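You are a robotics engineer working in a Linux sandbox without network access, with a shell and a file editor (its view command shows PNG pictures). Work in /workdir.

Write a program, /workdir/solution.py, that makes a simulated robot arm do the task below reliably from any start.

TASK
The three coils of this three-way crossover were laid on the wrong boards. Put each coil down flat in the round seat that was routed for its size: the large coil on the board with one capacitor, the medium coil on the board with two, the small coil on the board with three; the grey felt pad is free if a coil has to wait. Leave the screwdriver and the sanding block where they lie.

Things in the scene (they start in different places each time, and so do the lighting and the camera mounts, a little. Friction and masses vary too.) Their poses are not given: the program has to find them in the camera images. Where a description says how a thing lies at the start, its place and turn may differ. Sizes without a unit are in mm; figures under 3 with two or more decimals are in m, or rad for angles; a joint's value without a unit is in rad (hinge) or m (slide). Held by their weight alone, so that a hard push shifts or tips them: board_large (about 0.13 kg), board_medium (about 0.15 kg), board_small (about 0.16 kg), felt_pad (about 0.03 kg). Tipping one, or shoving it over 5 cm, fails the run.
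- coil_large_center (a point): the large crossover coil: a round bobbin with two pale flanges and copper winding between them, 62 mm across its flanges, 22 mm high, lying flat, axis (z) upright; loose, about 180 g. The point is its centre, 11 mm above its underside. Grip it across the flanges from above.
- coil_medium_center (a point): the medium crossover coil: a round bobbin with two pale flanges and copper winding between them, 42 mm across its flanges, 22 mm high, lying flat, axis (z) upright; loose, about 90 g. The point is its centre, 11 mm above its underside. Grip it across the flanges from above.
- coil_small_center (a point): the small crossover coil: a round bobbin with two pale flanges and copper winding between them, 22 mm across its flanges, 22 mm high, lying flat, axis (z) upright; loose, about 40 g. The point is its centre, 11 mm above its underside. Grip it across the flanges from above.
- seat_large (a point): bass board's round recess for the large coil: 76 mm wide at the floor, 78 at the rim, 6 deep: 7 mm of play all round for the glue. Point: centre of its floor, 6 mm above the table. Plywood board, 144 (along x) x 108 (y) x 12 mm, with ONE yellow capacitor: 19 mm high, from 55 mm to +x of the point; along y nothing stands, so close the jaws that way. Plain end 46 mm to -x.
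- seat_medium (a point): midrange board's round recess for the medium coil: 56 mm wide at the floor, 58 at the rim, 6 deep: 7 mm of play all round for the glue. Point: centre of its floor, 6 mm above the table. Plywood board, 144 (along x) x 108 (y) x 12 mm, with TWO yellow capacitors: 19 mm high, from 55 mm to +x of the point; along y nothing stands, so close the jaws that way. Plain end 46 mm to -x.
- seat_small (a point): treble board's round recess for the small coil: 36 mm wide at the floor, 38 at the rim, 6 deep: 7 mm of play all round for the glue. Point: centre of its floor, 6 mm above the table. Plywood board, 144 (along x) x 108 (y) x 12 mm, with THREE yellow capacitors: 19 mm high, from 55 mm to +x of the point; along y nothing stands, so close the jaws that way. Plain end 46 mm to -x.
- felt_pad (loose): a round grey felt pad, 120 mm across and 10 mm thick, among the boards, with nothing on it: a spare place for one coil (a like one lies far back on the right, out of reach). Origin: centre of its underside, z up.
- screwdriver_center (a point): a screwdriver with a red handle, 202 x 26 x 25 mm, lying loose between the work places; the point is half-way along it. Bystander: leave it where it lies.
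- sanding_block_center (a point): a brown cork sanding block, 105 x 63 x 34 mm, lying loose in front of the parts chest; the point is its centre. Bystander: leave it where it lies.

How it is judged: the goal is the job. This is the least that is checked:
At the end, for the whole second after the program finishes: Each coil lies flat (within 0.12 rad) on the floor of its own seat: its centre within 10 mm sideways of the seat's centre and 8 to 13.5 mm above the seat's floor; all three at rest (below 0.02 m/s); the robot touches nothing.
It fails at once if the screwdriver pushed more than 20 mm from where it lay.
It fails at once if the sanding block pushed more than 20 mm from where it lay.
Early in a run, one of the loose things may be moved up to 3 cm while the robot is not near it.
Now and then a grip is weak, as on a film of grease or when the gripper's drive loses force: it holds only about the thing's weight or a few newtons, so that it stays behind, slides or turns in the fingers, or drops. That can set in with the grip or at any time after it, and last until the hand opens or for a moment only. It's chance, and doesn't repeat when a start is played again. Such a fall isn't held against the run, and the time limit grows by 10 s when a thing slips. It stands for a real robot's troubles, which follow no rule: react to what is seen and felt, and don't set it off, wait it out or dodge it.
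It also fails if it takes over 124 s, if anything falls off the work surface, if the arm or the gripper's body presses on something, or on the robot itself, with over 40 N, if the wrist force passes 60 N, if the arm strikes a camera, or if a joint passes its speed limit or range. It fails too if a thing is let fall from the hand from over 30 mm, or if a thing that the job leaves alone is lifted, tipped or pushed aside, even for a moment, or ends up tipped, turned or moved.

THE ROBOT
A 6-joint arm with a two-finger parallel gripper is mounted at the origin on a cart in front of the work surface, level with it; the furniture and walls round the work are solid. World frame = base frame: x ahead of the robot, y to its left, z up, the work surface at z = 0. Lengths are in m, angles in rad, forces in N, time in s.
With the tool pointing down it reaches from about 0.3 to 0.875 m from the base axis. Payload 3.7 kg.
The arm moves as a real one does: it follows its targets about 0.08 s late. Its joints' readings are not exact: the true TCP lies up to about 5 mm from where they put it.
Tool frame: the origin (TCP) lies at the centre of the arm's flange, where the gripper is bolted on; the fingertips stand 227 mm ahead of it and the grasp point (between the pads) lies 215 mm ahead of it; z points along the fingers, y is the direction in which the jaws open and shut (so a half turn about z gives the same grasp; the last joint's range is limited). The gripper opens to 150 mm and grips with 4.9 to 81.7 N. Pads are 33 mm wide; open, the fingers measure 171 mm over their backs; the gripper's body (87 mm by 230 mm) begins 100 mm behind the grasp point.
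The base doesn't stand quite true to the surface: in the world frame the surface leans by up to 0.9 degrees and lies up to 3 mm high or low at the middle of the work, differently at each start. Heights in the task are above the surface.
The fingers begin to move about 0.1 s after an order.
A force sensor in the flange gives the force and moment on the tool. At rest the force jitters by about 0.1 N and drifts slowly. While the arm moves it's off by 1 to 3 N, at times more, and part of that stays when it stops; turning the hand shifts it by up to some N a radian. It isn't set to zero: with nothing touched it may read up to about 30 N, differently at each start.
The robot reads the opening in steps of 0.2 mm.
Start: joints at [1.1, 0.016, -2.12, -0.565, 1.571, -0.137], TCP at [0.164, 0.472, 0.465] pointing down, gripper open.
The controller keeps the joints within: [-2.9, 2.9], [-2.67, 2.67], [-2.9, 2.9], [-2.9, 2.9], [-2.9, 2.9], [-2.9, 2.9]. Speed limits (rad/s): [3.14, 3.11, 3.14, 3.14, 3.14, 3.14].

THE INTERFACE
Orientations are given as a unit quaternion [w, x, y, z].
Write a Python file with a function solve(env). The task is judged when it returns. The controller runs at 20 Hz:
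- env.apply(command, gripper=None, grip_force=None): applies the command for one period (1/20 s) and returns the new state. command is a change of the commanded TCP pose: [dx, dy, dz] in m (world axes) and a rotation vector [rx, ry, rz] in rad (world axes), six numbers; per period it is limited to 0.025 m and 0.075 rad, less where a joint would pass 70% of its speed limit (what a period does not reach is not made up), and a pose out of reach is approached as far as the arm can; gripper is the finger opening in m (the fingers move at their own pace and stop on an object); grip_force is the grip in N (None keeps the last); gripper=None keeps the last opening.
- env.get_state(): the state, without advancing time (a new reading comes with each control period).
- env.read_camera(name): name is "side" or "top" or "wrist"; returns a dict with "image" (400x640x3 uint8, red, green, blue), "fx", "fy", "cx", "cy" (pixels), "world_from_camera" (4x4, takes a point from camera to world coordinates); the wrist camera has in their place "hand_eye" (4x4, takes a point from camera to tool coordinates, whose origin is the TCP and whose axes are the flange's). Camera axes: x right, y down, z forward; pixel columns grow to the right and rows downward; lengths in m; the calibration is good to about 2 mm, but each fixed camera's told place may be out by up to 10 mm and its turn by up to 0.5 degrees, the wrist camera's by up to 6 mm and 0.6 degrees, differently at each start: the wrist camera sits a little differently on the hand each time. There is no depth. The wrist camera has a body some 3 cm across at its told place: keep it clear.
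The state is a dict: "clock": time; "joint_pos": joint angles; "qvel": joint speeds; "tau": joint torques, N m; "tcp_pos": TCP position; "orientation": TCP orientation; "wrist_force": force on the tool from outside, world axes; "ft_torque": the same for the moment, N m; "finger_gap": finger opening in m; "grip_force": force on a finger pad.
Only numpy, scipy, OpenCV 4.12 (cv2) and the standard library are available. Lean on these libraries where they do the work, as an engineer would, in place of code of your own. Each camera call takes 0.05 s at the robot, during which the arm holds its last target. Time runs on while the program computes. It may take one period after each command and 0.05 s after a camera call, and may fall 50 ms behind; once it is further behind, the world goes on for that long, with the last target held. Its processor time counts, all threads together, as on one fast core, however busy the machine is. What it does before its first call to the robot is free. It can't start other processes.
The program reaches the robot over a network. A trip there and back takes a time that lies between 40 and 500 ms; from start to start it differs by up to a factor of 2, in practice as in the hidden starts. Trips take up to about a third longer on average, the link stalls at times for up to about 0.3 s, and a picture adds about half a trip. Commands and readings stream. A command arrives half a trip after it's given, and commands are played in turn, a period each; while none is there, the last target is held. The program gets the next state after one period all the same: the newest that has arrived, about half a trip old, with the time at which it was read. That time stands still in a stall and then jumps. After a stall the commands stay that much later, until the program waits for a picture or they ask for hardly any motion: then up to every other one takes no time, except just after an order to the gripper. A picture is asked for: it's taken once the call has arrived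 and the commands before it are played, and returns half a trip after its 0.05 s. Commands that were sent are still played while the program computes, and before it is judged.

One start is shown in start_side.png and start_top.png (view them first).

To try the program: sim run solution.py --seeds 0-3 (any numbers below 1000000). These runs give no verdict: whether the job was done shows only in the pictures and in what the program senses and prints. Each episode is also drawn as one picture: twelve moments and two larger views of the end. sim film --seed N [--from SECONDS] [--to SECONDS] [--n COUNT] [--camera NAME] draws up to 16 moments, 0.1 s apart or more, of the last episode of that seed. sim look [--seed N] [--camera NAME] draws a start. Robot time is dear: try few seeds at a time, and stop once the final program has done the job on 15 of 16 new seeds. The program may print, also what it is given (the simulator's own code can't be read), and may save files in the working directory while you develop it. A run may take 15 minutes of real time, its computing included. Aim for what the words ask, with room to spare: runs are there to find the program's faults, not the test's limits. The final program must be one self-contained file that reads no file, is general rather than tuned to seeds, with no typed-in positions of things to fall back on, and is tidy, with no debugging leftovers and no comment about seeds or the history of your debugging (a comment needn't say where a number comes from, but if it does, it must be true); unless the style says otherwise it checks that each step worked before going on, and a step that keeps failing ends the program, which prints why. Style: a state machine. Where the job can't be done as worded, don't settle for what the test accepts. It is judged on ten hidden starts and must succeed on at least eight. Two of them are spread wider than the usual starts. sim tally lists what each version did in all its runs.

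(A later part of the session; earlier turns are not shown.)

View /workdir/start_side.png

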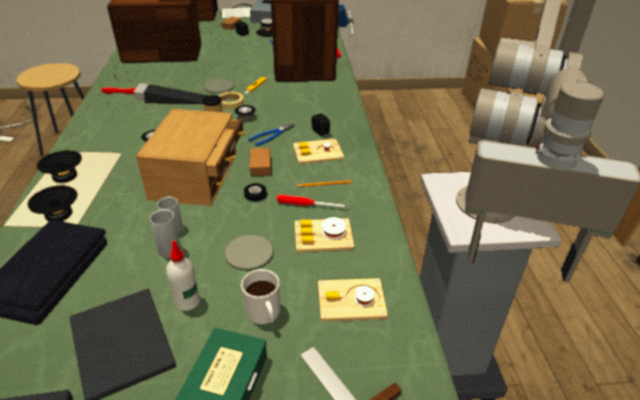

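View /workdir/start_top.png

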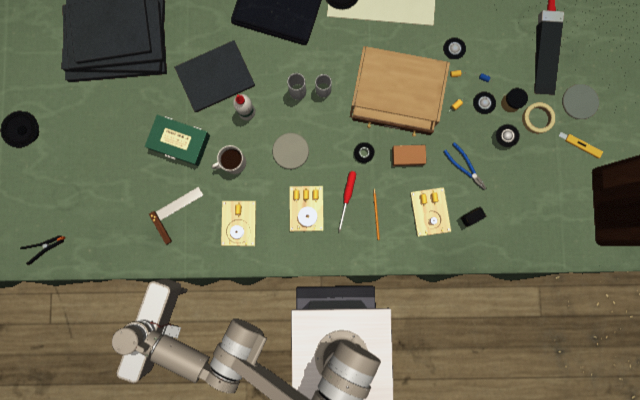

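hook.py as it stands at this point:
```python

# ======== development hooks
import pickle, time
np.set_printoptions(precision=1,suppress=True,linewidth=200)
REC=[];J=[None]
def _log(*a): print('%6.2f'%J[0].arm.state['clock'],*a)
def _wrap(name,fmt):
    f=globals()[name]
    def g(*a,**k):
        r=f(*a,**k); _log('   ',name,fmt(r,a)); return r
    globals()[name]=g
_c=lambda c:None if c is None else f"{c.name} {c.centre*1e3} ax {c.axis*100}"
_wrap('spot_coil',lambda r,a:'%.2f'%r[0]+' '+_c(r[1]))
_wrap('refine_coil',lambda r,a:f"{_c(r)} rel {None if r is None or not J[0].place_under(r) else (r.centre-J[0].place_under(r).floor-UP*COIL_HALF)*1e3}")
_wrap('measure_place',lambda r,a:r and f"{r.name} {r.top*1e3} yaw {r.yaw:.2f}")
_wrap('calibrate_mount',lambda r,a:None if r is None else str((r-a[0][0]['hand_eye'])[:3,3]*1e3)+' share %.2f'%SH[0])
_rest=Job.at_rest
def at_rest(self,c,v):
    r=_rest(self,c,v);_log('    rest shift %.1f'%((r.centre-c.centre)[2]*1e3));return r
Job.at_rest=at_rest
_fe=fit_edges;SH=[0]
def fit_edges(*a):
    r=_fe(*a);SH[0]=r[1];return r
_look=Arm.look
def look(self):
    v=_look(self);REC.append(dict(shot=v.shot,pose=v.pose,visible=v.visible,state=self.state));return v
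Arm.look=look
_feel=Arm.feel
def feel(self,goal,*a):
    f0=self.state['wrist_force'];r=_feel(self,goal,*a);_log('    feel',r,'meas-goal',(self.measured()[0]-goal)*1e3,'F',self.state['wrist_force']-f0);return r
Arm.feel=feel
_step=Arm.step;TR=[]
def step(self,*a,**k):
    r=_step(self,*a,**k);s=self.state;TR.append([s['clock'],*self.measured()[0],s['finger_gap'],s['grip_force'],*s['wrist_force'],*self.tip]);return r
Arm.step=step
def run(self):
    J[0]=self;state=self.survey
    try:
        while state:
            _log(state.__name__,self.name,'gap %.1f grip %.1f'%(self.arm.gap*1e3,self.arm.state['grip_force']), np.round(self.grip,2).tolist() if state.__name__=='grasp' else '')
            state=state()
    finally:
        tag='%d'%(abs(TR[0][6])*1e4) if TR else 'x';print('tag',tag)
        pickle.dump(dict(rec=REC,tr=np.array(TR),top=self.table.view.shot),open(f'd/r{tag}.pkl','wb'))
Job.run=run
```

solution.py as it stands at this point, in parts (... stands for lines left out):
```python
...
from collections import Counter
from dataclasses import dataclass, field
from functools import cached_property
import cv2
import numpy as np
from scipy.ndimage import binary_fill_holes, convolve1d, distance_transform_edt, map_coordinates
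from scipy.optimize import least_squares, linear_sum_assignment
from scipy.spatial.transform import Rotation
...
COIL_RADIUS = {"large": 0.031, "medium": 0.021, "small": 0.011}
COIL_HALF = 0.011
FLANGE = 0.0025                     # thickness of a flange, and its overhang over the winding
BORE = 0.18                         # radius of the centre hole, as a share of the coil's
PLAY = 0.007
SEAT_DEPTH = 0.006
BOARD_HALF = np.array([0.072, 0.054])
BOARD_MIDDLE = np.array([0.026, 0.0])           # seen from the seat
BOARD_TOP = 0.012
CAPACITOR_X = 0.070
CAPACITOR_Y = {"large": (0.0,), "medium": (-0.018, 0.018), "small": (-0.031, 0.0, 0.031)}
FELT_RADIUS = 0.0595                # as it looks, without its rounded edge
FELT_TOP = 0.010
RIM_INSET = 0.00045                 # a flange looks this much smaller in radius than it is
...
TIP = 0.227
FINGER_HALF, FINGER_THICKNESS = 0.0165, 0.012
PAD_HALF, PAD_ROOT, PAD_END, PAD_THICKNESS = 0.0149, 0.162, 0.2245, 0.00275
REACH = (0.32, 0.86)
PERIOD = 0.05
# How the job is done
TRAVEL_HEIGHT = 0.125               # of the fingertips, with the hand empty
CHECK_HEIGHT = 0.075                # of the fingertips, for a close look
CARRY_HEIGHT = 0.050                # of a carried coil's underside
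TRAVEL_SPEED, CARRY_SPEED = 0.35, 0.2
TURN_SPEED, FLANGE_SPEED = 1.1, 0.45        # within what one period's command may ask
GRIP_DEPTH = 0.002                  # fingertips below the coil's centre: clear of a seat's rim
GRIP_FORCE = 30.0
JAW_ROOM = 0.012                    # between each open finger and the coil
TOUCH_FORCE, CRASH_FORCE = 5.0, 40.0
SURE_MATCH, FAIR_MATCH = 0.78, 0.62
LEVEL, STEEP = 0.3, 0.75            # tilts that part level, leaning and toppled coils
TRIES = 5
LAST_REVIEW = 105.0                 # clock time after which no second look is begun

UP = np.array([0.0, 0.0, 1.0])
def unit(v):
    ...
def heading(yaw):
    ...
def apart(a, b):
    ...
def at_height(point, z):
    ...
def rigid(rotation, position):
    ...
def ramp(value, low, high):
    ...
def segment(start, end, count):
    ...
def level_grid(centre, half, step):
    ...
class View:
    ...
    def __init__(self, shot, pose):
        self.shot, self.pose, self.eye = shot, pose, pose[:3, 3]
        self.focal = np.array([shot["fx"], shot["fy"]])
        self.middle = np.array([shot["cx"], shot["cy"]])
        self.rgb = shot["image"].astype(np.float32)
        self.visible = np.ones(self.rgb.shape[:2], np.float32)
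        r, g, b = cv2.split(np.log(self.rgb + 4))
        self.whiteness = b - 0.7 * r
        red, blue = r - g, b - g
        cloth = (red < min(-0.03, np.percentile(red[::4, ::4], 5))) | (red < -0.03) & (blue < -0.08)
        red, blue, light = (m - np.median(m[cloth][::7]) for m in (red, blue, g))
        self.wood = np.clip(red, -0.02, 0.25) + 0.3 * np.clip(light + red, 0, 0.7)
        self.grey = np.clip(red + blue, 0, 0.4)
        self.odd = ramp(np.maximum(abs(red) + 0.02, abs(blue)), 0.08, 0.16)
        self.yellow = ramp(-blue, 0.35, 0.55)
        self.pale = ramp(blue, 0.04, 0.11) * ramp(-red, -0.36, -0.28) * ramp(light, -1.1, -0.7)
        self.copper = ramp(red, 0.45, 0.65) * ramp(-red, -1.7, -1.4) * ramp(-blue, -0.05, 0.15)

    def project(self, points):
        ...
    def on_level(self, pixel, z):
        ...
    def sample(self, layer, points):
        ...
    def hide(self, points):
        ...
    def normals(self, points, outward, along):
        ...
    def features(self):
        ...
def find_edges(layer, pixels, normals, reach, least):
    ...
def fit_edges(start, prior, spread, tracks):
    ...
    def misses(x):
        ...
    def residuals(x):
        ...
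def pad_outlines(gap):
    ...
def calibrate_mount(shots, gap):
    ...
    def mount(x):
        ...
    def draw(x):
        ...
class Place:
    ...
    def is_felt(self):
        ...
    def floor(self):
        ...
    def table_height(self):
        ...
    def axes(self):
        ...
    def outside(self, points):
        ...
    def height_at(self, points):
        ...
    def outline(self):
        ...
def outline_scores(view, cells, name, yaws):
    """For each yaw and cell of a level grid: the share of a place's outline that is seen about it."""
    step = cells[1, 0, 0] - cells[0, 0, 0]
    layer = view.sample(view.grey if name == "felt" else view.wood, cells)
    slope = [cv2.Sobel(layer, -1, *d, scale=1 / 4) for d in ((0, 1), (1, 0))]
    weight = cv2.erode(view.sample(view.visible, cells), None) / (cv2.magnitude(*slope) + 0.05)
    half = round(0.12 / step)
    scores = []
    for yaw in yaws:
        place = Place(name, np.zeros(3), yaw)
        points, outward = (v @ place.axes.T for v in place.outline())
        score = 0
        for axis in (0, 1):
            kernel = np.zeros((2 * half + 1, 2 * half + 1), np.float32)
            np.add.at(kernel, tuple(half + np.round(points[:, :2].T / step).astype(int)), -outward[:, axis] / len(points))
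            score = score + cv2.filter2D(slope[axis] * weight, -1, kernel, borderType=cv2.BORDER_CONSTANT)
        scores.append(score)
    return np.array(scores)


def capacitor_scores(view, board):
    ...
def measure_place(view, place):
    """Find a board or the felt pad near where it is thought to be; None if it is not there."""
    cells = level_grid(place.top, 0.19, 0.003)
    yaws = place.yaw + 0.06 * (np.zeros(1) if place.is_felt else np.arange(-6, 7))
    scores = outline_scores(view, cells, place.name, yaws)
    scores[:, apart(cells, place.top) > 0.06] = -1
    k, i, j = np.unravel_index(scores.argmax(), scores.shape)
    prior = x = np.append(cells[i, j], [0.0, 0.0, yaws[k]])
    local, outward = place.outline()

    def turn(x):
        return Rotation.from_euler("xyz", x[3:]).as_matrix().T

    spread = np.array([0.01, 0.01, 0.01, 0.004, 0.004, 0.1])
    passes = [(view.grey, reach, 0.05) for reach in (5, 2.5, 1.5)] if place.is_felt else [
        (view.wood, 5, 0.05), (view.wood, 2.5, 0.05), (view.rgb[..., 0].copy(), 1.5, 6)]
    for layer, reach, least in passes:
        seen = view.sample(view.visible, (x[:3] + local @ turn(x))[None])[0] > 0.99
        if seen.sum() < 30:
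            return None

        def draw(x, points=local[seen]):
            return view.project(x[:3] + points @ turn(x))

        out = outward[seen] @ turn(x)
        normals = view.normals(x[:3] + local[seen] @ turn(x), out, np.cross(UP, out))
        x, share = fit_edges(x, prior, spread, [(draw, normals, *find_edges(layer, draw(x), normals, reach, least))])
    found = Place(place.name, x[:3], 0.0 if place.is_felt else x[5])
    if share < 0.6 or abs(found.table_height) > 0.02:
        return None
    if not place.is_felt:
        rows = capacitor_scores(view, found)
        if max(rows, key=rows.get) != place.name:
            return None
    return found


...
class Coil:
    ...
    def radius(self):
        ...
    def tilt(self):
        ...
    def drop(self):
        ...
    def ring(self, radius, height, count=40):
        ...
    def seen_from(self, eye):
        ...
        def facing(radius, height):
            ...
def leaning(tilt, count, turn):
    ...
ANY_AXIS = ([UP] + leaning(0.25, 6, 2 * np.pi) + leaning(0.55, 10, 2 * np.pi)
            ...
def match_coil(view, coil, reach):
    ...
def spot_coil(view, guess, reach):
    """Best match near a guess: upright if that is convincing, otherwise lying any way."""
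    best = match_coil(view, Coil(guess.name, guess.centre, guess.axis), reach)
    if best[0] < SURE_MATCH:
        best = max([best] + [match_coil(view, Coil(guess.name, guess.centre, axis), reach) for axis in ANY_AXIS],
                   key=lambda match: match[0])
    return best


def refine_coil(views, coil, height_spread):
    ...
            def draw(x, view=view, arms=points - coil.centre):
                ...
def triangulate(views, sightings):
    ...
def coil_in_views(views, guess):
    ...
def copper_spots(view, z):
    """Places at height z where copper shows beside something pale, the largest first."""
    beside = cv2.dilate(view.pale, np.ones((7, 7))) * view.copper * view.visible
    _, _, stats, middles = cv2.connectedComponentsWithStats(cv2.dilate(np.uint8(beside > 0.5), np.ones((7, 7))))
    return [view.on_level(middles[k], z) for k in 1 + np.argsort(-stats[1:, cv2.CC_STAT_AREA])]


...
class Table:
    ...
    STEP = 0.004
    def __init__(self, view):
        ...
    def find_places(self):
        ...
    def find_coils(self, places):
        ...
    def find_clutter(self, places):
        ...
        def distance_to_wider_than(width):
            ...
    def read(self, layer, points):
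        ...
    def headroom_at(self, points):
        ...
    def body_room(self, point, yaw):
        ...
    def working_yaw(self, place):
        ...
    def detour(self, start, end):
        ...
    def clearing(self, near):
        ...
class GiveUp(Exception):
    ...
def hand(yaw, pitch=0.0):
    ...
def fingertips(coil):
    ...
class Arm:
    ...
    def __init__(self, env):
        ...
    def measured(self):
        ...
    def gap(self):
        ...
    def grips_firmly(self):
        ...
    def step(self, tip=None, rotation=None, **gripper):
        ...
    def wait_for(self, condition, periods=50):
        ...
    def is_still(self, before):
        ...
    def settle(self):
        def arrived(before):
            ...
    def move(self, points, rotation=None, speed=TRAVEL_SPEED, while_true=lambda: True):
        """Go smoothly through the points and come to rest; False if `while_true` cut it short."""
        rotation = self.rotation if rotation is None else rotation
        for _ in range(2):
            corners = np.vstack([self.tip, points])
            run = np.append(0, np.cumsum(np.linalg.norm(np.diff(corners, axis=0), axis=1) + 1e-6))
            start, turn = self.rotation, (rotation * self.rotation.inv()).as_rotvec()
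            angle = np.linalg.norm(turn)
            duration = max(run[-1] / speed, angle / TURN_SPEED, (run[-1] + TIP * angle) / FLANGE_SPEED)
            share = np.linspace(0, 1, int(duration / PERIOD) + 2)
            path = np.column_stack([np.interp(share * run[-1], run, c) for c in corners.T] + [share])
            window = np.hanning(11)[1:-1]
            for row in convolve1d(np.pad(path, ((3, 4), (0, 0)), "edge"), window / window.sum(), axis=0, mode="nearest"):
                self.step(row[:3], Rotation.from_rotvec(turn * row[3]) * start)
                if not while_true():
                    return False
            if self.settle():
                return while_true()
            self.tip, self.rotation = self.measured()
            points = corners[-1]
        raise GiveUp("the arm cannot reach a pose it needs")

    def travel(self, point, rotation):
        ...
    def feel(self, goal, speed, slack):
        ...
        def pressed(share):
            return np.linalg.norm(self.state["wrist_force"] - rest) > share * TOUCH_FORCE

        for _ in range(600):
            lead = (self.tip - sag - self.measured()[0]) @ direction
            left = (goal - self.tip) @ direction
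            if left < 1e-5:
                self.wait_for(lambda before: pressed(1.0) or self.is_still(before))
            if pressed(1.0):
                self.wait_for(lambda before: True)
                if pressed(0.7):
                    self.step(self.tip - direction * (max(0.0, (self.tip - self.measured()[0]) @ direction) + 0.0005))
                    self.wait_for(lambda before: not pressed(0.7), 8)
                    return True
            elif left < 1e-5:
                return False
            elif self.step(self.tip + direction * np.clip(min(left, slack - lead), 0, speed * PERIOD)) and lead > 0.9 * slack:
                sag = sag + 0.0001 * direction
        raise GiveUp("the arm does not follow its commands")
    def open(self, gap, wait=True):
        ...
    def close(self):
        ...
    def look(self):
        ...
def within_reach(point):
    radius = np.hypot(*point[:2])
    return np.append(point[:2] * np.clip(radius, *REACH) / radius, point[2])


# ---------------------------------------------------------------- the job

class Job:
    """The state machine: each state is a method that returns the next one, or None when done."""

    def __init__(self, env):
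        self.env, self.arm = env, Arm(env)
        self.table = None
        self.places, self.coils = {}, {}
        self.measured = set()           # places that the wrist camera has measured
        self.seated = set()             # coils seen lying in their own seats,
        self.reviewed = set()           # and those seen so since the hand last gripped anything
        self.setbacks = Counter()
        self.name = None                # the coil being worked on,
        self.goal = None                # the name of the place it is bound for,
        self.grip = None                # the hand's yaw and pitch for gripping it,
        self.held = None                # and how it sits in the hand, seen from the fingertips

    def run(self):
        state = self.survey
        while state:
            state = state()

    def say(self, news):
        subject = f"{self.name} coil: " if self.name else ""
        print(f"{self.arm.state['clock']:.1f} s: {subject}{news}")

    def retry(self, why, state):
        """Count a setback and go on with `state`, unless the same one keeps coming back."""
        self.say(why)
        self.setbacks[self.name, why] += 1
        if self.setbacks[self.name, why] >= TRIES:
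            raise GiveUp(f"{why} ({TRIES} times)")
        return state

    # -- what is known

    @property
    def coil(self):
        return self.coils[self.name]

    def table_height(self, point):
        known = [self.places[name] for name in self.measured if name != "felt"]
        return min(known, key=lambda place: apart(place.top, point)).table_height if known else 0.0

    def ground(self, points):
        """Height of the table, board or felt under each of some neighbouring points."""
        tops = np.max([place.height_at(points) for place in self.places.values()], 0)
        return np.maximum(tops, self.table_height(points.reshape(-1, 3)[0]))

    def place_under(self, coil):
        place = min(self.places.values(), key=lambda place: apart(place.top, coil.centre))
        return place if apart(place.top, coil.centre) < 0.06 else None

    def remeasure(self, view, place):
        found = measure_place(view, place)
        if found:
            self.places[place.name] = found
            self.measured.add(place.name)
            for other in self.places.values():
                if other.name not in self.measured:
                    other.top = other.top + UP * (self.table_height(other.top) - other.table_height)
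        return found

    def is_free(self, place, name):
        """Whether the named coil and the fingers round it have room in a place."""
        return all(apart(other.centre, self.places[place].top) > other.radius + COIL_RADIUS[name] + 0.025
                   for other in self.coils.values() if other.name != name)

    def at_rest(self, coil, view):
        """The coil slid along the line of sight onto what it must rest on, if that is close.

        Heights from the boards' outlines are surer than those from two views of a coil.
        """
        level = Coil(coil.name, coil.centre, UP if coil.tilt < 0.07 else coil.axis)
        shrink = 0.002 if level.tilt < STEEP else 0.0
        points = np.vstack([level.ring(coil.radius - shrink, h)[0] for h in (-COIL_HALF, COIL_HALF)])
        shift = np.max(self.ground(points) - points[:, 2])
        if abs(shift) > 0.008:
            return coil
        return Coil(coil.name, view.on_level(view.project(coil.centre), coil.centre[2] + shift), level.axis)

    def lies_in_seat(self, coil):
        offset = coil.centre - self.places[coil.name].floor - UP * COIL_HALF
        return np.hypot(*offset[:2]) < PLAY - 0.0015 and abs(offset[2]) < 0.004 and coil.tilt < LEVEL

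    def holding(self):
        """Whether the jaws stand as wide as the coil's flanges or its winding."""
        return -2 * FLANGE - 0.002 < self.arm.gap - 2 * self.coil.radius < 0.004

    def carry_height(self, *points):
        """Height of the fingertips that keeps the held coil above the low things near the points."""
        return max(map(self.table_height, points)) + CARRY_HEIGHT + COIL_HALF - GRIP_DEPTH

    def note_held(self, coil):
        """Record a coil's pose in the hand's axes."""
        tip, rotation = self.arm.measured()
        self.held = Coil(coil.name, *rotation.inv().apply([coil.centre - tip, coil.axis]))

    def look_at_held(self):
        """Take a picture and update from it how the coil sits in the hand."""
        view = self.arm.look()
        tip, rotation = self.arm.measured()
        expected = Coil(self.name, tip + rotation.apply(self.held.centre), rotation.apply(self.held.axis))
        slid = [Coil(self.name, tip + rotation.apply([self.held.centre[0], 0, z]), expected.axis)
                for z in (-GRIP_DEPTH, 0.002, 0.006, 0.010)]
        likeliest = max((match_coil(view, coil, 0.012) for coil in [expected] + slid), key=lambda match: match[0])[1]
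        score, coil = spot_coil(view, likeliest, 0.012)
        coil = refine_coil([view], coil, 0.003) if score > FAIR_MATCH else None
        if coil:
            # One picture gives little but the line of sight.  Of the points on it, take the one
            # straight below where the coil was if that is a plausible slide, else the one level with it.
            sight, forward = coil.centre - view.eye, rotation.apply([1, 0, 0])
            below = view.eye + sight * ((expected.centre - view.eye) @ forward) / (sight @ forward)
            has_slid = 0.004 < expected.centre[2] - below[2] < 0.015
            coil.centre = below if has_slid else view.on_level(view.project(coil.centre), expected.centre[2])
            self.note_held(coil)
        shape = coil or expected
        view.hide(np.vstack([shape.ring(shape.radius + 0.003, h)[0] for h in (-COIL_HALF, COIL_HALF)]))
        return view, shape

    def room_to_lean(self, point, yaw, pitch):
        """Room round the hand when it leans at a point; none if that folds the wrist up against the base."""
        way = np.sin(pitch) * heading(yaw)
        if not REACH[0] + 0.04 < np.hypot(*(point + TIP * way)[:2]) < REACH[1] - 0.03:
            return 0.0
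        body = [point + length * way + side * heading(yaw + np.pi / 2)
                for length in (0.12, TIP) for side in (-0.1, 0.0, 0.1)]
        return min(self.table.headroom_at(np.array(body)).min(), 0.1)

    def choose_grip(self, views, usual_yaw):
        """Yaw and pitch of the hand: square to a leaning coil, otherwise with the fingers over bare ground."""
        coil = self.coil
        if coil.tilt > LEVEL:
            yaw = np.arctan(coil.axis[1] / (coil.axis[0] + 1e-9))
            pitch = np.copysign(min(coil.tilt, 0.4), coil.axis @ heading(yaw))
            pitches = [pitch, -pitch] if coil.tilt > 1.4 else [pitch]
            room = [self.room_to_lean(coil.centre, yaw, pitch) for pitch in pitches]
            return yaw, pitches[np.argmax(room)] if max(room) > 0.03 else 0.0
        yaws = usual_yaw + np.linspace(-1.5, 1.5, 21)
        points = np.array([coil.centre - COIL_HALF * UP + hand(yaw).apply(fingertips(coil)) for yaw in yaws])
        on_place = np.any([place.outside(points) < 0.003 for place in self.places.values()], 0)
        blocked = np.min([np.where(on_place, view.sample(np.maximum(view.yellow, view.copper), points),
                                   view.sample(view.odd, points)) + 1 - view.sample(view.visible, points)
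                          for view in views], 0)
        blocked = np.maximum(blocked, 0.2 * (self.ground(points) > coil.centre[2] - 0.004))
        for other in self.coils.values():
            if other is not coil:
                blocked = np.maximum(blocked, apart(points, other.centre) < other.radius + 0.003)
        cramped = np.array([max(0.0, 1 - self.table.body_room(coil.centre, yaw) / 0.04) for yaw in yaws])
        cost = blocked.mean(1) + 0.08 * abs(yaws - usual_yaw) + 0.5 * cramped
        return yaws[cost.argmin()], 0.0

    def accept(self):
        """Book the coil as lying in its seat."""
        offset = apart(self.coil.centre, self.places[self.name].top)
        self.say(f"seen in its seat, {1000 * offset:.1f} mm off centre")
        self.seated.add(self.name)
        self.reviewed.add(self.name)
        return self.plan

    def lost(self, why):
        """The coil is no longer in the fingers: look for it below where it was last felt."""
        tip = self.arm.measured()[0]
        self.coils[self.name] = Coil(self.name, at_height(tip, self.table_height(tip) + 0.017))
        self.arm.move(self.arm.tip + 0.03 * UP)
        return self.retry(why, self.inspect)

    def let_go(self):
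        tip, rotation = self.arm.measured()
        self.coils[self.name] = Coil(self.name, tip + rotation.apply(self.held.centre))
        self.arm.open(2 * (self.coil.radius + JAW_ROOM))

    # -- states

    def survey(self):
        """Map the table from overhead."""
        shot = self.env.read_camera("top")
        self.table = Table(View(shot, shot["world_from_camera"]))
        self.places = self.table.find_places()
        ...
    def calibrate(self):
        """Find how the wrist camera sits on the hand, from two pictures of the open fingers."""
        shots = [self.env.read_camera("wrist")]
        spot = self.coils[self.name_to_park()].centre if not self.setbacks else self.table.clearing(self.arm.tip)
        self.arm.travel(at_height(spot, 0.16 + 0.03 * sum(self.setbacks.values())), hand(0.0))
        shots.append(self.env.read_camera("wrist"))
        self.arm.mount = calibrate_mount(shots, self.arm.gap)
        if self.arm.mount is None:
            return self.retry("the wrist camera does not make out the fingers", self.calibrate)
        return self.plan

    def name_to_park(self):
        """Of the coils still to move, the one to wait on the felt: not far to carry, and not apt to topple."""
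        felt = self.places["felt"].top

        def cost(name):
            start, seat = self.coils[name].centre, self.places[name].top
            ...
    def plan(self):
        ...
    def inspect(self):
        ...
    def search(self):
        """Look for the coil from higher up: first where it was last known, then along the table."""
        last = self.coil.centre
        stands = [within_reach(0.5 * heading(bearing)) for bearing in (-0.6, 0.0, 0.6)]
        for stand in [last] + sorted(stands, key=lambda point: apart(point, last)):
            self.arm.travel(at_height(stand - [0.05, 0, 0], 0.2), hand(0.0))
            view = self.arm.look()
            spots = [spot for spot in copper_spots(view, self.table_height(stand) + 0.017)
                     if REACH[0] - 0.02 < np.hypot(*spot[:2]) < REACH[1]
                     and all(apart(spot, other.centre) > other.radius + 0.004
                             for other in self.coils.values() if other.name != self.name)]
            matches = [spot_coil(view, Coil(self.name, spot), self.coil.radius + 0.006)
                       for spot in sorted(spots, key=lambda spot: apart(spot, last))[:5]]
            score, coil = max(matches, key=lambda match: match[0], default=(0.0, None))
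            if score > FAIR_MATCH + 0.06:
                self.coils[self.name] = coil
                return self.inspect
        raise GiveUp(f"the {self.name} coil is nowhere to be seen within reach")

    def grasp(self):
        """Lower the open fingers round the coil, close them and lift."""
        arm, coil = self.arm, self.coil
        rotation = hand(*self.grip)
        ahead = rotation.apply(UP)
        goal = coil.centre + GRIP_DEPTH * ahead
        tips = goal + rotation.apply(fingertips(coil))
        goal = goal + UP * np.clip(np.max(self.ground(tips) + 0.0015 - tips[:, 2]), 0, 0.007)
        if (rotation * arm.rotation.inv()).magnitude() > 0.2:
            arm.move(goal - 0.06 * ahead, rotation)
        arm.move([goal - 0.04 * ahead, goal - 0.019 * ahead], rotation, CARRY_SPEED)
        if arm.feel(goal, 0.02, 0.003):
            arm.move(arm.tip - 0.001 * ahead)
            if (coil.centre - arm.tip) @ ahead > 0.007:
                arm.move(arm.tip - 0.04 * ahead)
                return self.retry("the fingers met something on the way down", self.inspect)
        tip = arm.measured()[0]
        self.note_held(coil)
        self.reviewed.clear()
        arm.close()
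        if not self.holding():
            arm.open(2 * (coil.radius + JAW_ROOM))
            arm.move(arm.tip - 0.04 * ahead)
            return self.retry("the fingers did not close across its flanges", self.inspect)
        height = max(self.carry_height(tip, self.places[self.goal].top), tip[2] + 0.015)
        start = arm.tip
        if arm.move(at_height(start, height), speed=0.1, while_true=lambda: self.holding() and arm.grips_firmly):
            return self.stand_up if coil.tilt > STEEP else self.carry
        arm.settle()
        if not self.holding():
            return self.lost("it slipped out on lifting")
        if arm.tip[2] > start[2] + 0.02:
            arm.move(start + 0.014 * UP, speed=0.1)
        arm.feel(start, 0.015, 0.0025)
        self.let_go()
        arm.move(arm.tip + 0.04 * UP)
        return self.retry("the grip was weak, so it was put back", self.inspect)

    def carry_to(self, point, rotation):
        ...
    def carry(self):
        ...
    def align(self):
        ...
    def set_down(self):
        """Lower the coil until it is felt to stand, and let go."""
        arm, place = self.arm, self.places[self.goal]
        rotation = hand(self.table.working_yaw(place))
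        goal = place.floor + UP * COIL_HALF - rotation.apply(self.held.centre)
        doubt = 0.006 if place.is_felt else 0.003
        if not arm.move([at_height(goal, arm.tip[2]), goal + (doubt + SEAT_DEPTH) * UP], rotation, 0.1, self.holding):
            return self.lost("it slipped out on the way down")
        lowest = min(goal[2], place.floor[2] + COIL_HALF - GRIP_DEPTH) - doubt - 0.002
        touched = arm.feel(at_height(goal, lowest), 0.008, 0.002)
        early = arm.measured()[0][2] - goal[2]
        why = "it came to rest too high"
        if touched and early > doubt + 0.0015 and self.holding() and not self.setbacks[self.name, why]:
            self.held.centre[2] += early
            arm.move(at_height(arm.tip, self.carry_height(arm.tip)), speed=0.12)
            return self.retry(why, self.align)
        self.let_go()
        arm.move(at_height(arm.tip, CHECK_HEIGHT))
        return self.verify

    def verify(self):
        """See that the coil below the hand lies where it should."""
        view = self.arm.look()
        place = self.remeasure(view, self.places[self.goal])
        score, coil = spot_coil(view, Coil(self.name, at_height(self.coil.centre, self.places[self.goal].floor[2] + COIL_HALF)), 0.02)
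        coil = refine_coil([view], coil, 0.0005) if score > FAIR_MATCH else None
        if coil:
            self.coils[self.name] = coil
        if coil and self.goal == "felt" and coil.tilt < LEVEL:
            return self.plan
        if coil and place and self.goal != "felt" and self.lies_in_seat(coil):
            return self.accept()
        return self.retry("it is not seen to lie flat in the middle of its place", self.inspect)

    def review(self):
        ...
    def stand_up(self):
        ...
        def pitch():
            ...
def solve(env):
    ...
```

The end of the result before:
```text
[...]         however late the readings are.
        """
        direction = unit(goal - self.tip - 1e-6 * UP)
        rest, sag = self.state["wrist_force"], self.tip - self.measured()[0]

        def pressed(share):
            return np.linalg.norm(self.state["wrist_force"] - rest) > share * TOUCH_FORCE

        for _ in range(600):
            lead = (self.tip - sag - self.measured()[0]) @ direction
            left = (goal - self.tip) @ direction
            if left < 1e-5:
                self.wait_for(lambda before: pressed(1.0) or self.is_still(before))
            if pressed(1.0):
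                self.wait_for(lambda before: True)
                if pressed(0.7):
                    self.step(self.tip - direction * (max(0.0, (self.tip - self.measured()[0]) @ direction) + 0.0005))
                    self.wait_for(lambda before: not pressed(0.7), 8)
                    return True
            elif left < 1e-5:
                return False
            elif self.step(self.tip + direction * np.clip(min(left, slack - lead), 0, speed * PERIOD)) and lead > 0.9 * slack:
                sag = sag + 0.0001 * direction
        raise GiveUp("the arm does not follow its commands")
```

```bash
cd /workdir; python3 - <<'E'
s=open('solution.py').read()
def R(a,b):
    global s
    assert s.count(a)==1,(s.count(a),a)
    s=s.replace(a,b)
R("self.shot, self.pose, self.eye = shot, pose, pose[:3, 3]","self.pose, self.eye = pose, pose[:3, 3]")
R("cloth = (red < min(-0.03, np.percentile(red[::4, ::4], 5))) | (red < -0.03) & (blue < -0.08)","cloth = (red < -0.03) & (blue < -0.05)")
R("""        self.wood = np.clip(red, -0.02, 0.25) + 0.3 * np.clip(light + red, 0, 0.7)
        self.grey = np.clip(red + blue, 0, 0.4)
        self.odd = ramp(np.maximum(abs(red) + 0.02, abs(blue)), 0.08, 0.16)
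""","""        self.wood = np.clip(red, -0.02, 0.25) + 0.3 * np.clip(light + red, 0, 0.7)
        self.grey = np.clip(red + blue, 0, 0.4)
        self.not_cloth = ramp(np.maximum(abs(red) + 0.02, abs(blue)), 0.08, 0.16)
""")
s=s.replace("view.odd","view.not_cloth")
R("""        score = 0
""","""        index = tuple(half + np.round(points[:, :2].T / step).astype(int))
        score = 0
""")
R("np.add.at(kernel, tuple(half + np.round(points[:, :2].T / step).astype(int)), -outward","np.add.at(kernel, index, -outward")
R("""    passes = [(view.grey, reach, 0.05) for reach in (5, 2.5, 1.5)] if place.is_felt else [
        (view.wood, 5, 0.05), (view.wood, 2.5, 0.05), (view.rgb[..., 0].copy(), 1.5, 6)]
""","""    if place.is_felt:
        passes = [(view.grey, reach, 0.05) for reach in (5, 2.5, 1.5)]
    else:
        passes = [(view.wood, 5, 0.05), (view.wood, 2.5, 0.05), (view.rgb[..., 0].copy(), 1.5, 6)]
""")
R("Best match near a guess: upright if that is convincing, otherwise lying any way.","Best match near a guess: tilted as guessed if that is convincing, otherwise lying any way.")
R("best = match_coil(view, Coil(guess.name, guess.centre, guess.axis), reach)","best = match_coil(view, guess, reach)")
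R("beside something pale, the largest first.","beside something pale.")
R("""    _, _, stats, middles = cv2.connectedComponentsWithStats(cv2.dilate(np.uint8(beside > 0.5), np.ones((7, 7))))
    return [view.on_level(middles[k], z) for k in 1 + np.argsort(-stats[1:, cv2.CC_STAT_AREA])]
""","""    middles = cv2.connectedComponentsWithStats(cv2.dilate(np.uint8(beside > 0.5), np.ones((7, 7))))[3]
    return [view.on_level(middle, z) for middle in middles[1:]]
""")
R("within_reach(0.5 * heading(bearing))","0.5 * heading(bearing)")
R("""            for row in convolve1d(np.pad(path, ((3, 4), (0, 0)), "edge"), window / window.sum(), axis=0, mode="nearest"):
""","""            path = convolve1d(np.pad(path, ((3, 4), (0, 0)), "edge"), window / window.sum(), axis=0, mode="nearest")
            for row in path:
""")
R("""            elif self.step(self.tip + direction * np.clip(min(left, slack - lead), 0, speed * PERIOD)) and lead > 0.9 * slack:
                sag = sag + 0.0001 * direction
""","""            else:
                fresh = self.step(self.tip + direction * np.clip(min(left, slack - lead), 0, speed * PERIOD))
                if fresh and lead > 0.9 * slack:
                    sag = sag + 0.0001 * direction      # so that a standing offset cannot hold the arm up
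""")
R("""        score, coil = spot_coil(view, Coil(self.name, at_height(self.coil.centre, self.places[self.goal].floor[2] + COIL_HALF)), 0.02)
""","""        height = self.places[self.goal].floor[2] + COIL_HALF
        score, coil = spot_coil(view, Coil(self.name, at_height(self.coil.centre, height)), 0.02)
""")
# guarded part of the set-down starts above a coil that may have fallen
R("""        if not arm.move([at_height(goal, arm.tip[2]), goal + (doubt + SEAT_DEPTH) * UP], rotation, 0.1, self.holding):
""","""        above = goal + CREEP_HEIGHT * UP
        if not arm.move([at_height(goal, arm.tip[2]), above], rotation, 0.1, self.holding):
""")
R("touched = arm.feel(at_height(goal, lowest), 0.008, 0.002)","touched = arm.feel(at_height(goal, lowest), 0.01, 0.002)")
R("GRIP_FORCE = 30.0\n","CREEP_HEIGHT = 0.019                # a descent is felt from here on: the tips still clear a coil's top\nGRIP_FORCE = 30.0\n")
R("goal - 0.019 * ahead","goal - CREEP_HEIGHT * ahead")
R("""        if arm.tip[2] > start[2] + 0.02:
            arm.move(start + 0.014 * UP, speed=0.1)
""","""        if arm.tip[2] > start[2] + CREEP_HEIGHT:
            arm.move(start + CREEP_HEIGHT * UP, speed=0.1)
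""")
R('''        """The coil is no longer in the fingers: look for it below where it was last felt."""
        tip = self.arm.measured()[0]
        self.coils[self.name] = Coil(self.name, at_height(tip, self.table_height(tip) + 0.017))
        self.arm.move(self.arm.tip + 0.03 * UP)
''','''        """The coil is not gripped as it was: set it down if it still hangs, and look for it below."""
        arm = self.arm
        tip = arm.measured()[0]
        arm.settle()
        if arm.gap > COIL_HALF and arm.state["grip_force"] > 1.0:
            arm.feel(at_height(arm.tip, self.table_height(arm.tip) + COIL_HALF), 0.015, 0.0025)
            self.let_go()
        else:
            self.coils[self.name] = Coil(self.name, at_height(tip, self.table_height(tip) + SEAT_DEPTH + COIL_HALF))
        arm.move(arm.tip + 0.04 * UP)
''')
R("self.table_height(stand) + 0.017","self.table_height(stand) + SEAT_DEPTH + COIL_HALF")
R("Lower the open fingers round the coil, close them and lift.","Lower the open fingers round the coil and close them.")
R("""        tip = arm.measured()[0]
        self.note_held(coil)
""","""        self.note_held(coil)
""")
R("""        height = max(self.carry_height(tip, self.places[self.goal].top), tip[2] + 0.015)
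        start = arm.tip
""",'''        return self.lift

    def lift(self):
        """Raise the coil to carrying height; put it back if the grip is felt to weaken."""
        arm, start = self.arm, self.arm.tip
        height = max(self.carry_height(start, self.places[self.goal].top), start[2] + 0.015)
''')
R("return self.stand_up if coil.tilt > STEEP else self.carry","return self.stand_up if self.coil.tilt > STEEP else self.carry")
# helpers above the states
import re
def lift_out(name,nxt):
    global s
    i=s.index("    def %s("%name);j=s.index("    def %s("%nxt);b=s[i:j];s=s[:i]+s[j:];return b
blk=lift_out("name_to_park","plan")+lift_out("carry_to","carry")
R("    # -- states\n",blk+"    # -- states\n")
R("    # -- what is known\n","    # -- what the states share\n")
open('solution.py','w').write(s)
h=open('hook.py').read().replace("_look=Arm.look","_vi=View.__init__\ndef vi(self,shot,pose):\n    _vi(self,shot,pose);self.shot=shot\nView.__init__=vi\n_look=Arm.look");open('hook.py','w').write(h)
E
awk 'length>120{print FNR": "length}' solution.py; python3 -m py_compile solution.py; sim run solution.py --seeds 500-503
```

```text
seed 500: ran (72.46 s, 1.82 s of it while the program computed)
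  peaks (forces smoothed over 0.04 s; joint_speed as a share of its limit): {'wrist_N': 13.53, 'joint_speed': 0.31}
  printed:
    32.5 s: large coil: seen in its seat, 0.1 mm off centre
    46.5 s: small coil: seen in its seat, 0.2 mm off centre
    62.1 s: medium coil: it came to rest too high
    67.7 s: medium coil: seen in its seat, 0.1 mm off centre
    69.5 s: small coil: seen in its seat, 0.1 mm off centre
    71.1 s: large coil: seen in its seat, 0.1 mm off centre
    All three coils lie in their seats.
seed 501: ran (70.29 s, 1.25 s of it while the program computed)
  peaks (forces smoothed over 0.04 s; joint_speed as a share of its limit): {'wrist_N': 18.33, 'joint_speed': 0.37}
  printed:
    30.9 s: small coil: seen in its seat, 0.6 mm off centre
    45.0 s: medium coil: seen in its seat, 0.4 mm off centre
    51.8 s: large coil: the grip was weak, so it was put back
    64.6 s: large coil: seen in its seat, 0.2 mm off centre
    66.6 s: medium coil: seen in its seat, 0.3 mm off centre
    68.9 s: small coil: seen in its seat, 0.5 mm off centre
    All three coils lie in their seats.
seed 502: ran (70.78 s, 1.04 s of it while the program computed)
  peaks (forces smoothed over 0.04 s; joint_speed as a share of its limit): {'wrist_N': 14.0, 'joint_speed': 0.33}
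  printed:
    34.8 s: large coil: seen in its seat, 0.6 mm off centre
    49.1 s: small coil: seen in its seat, 0.3 mm off centre
    65.5 s: medium coil: seen in its seat, 0.6 mm off centre
    67.2 s: large coil: seen in its seat, 0.7 mm off centre
    69.4 s: small coil: seen in its seat, 0.1 mm off centre
    All three coils lie in their seats.
seed 503: ran (74.69 s, 1.13 s of it while the program computed)
  peaks (forces smoothed over 0.04 s; joint_speed as a share of its limit): {'wrist_N': 16.26, 'joint_speed': 0.33}
  printed:
    31.2 s: large coil: seen in its seat, 0.9 mm off centre
    39.5 s: small coil: the grip was weak, so it was put back
    54.1 s: small coil: seen in its seat, 0.5 mm off centre
    69.0 s: medium coil: seen in its seat, 0.2 mm off centre
    71.2 s: small coil: seen in its seat, 0.7 mm off centre
    73.3 s: large coil: seen in its seat, 0.9 mm off centre
    All three coils lie in their seats.
seed 500 drawn, picture: /workdir/pics/film_40_500.png
seed 501 drawn, picture: /workdir/pics/film_40_501.png
seed 502 drawn, picture: /workdir/pics/film_40_502.png
seed 503 drawn, picture: /workdir/pics/film_40_503.png
4 run
```

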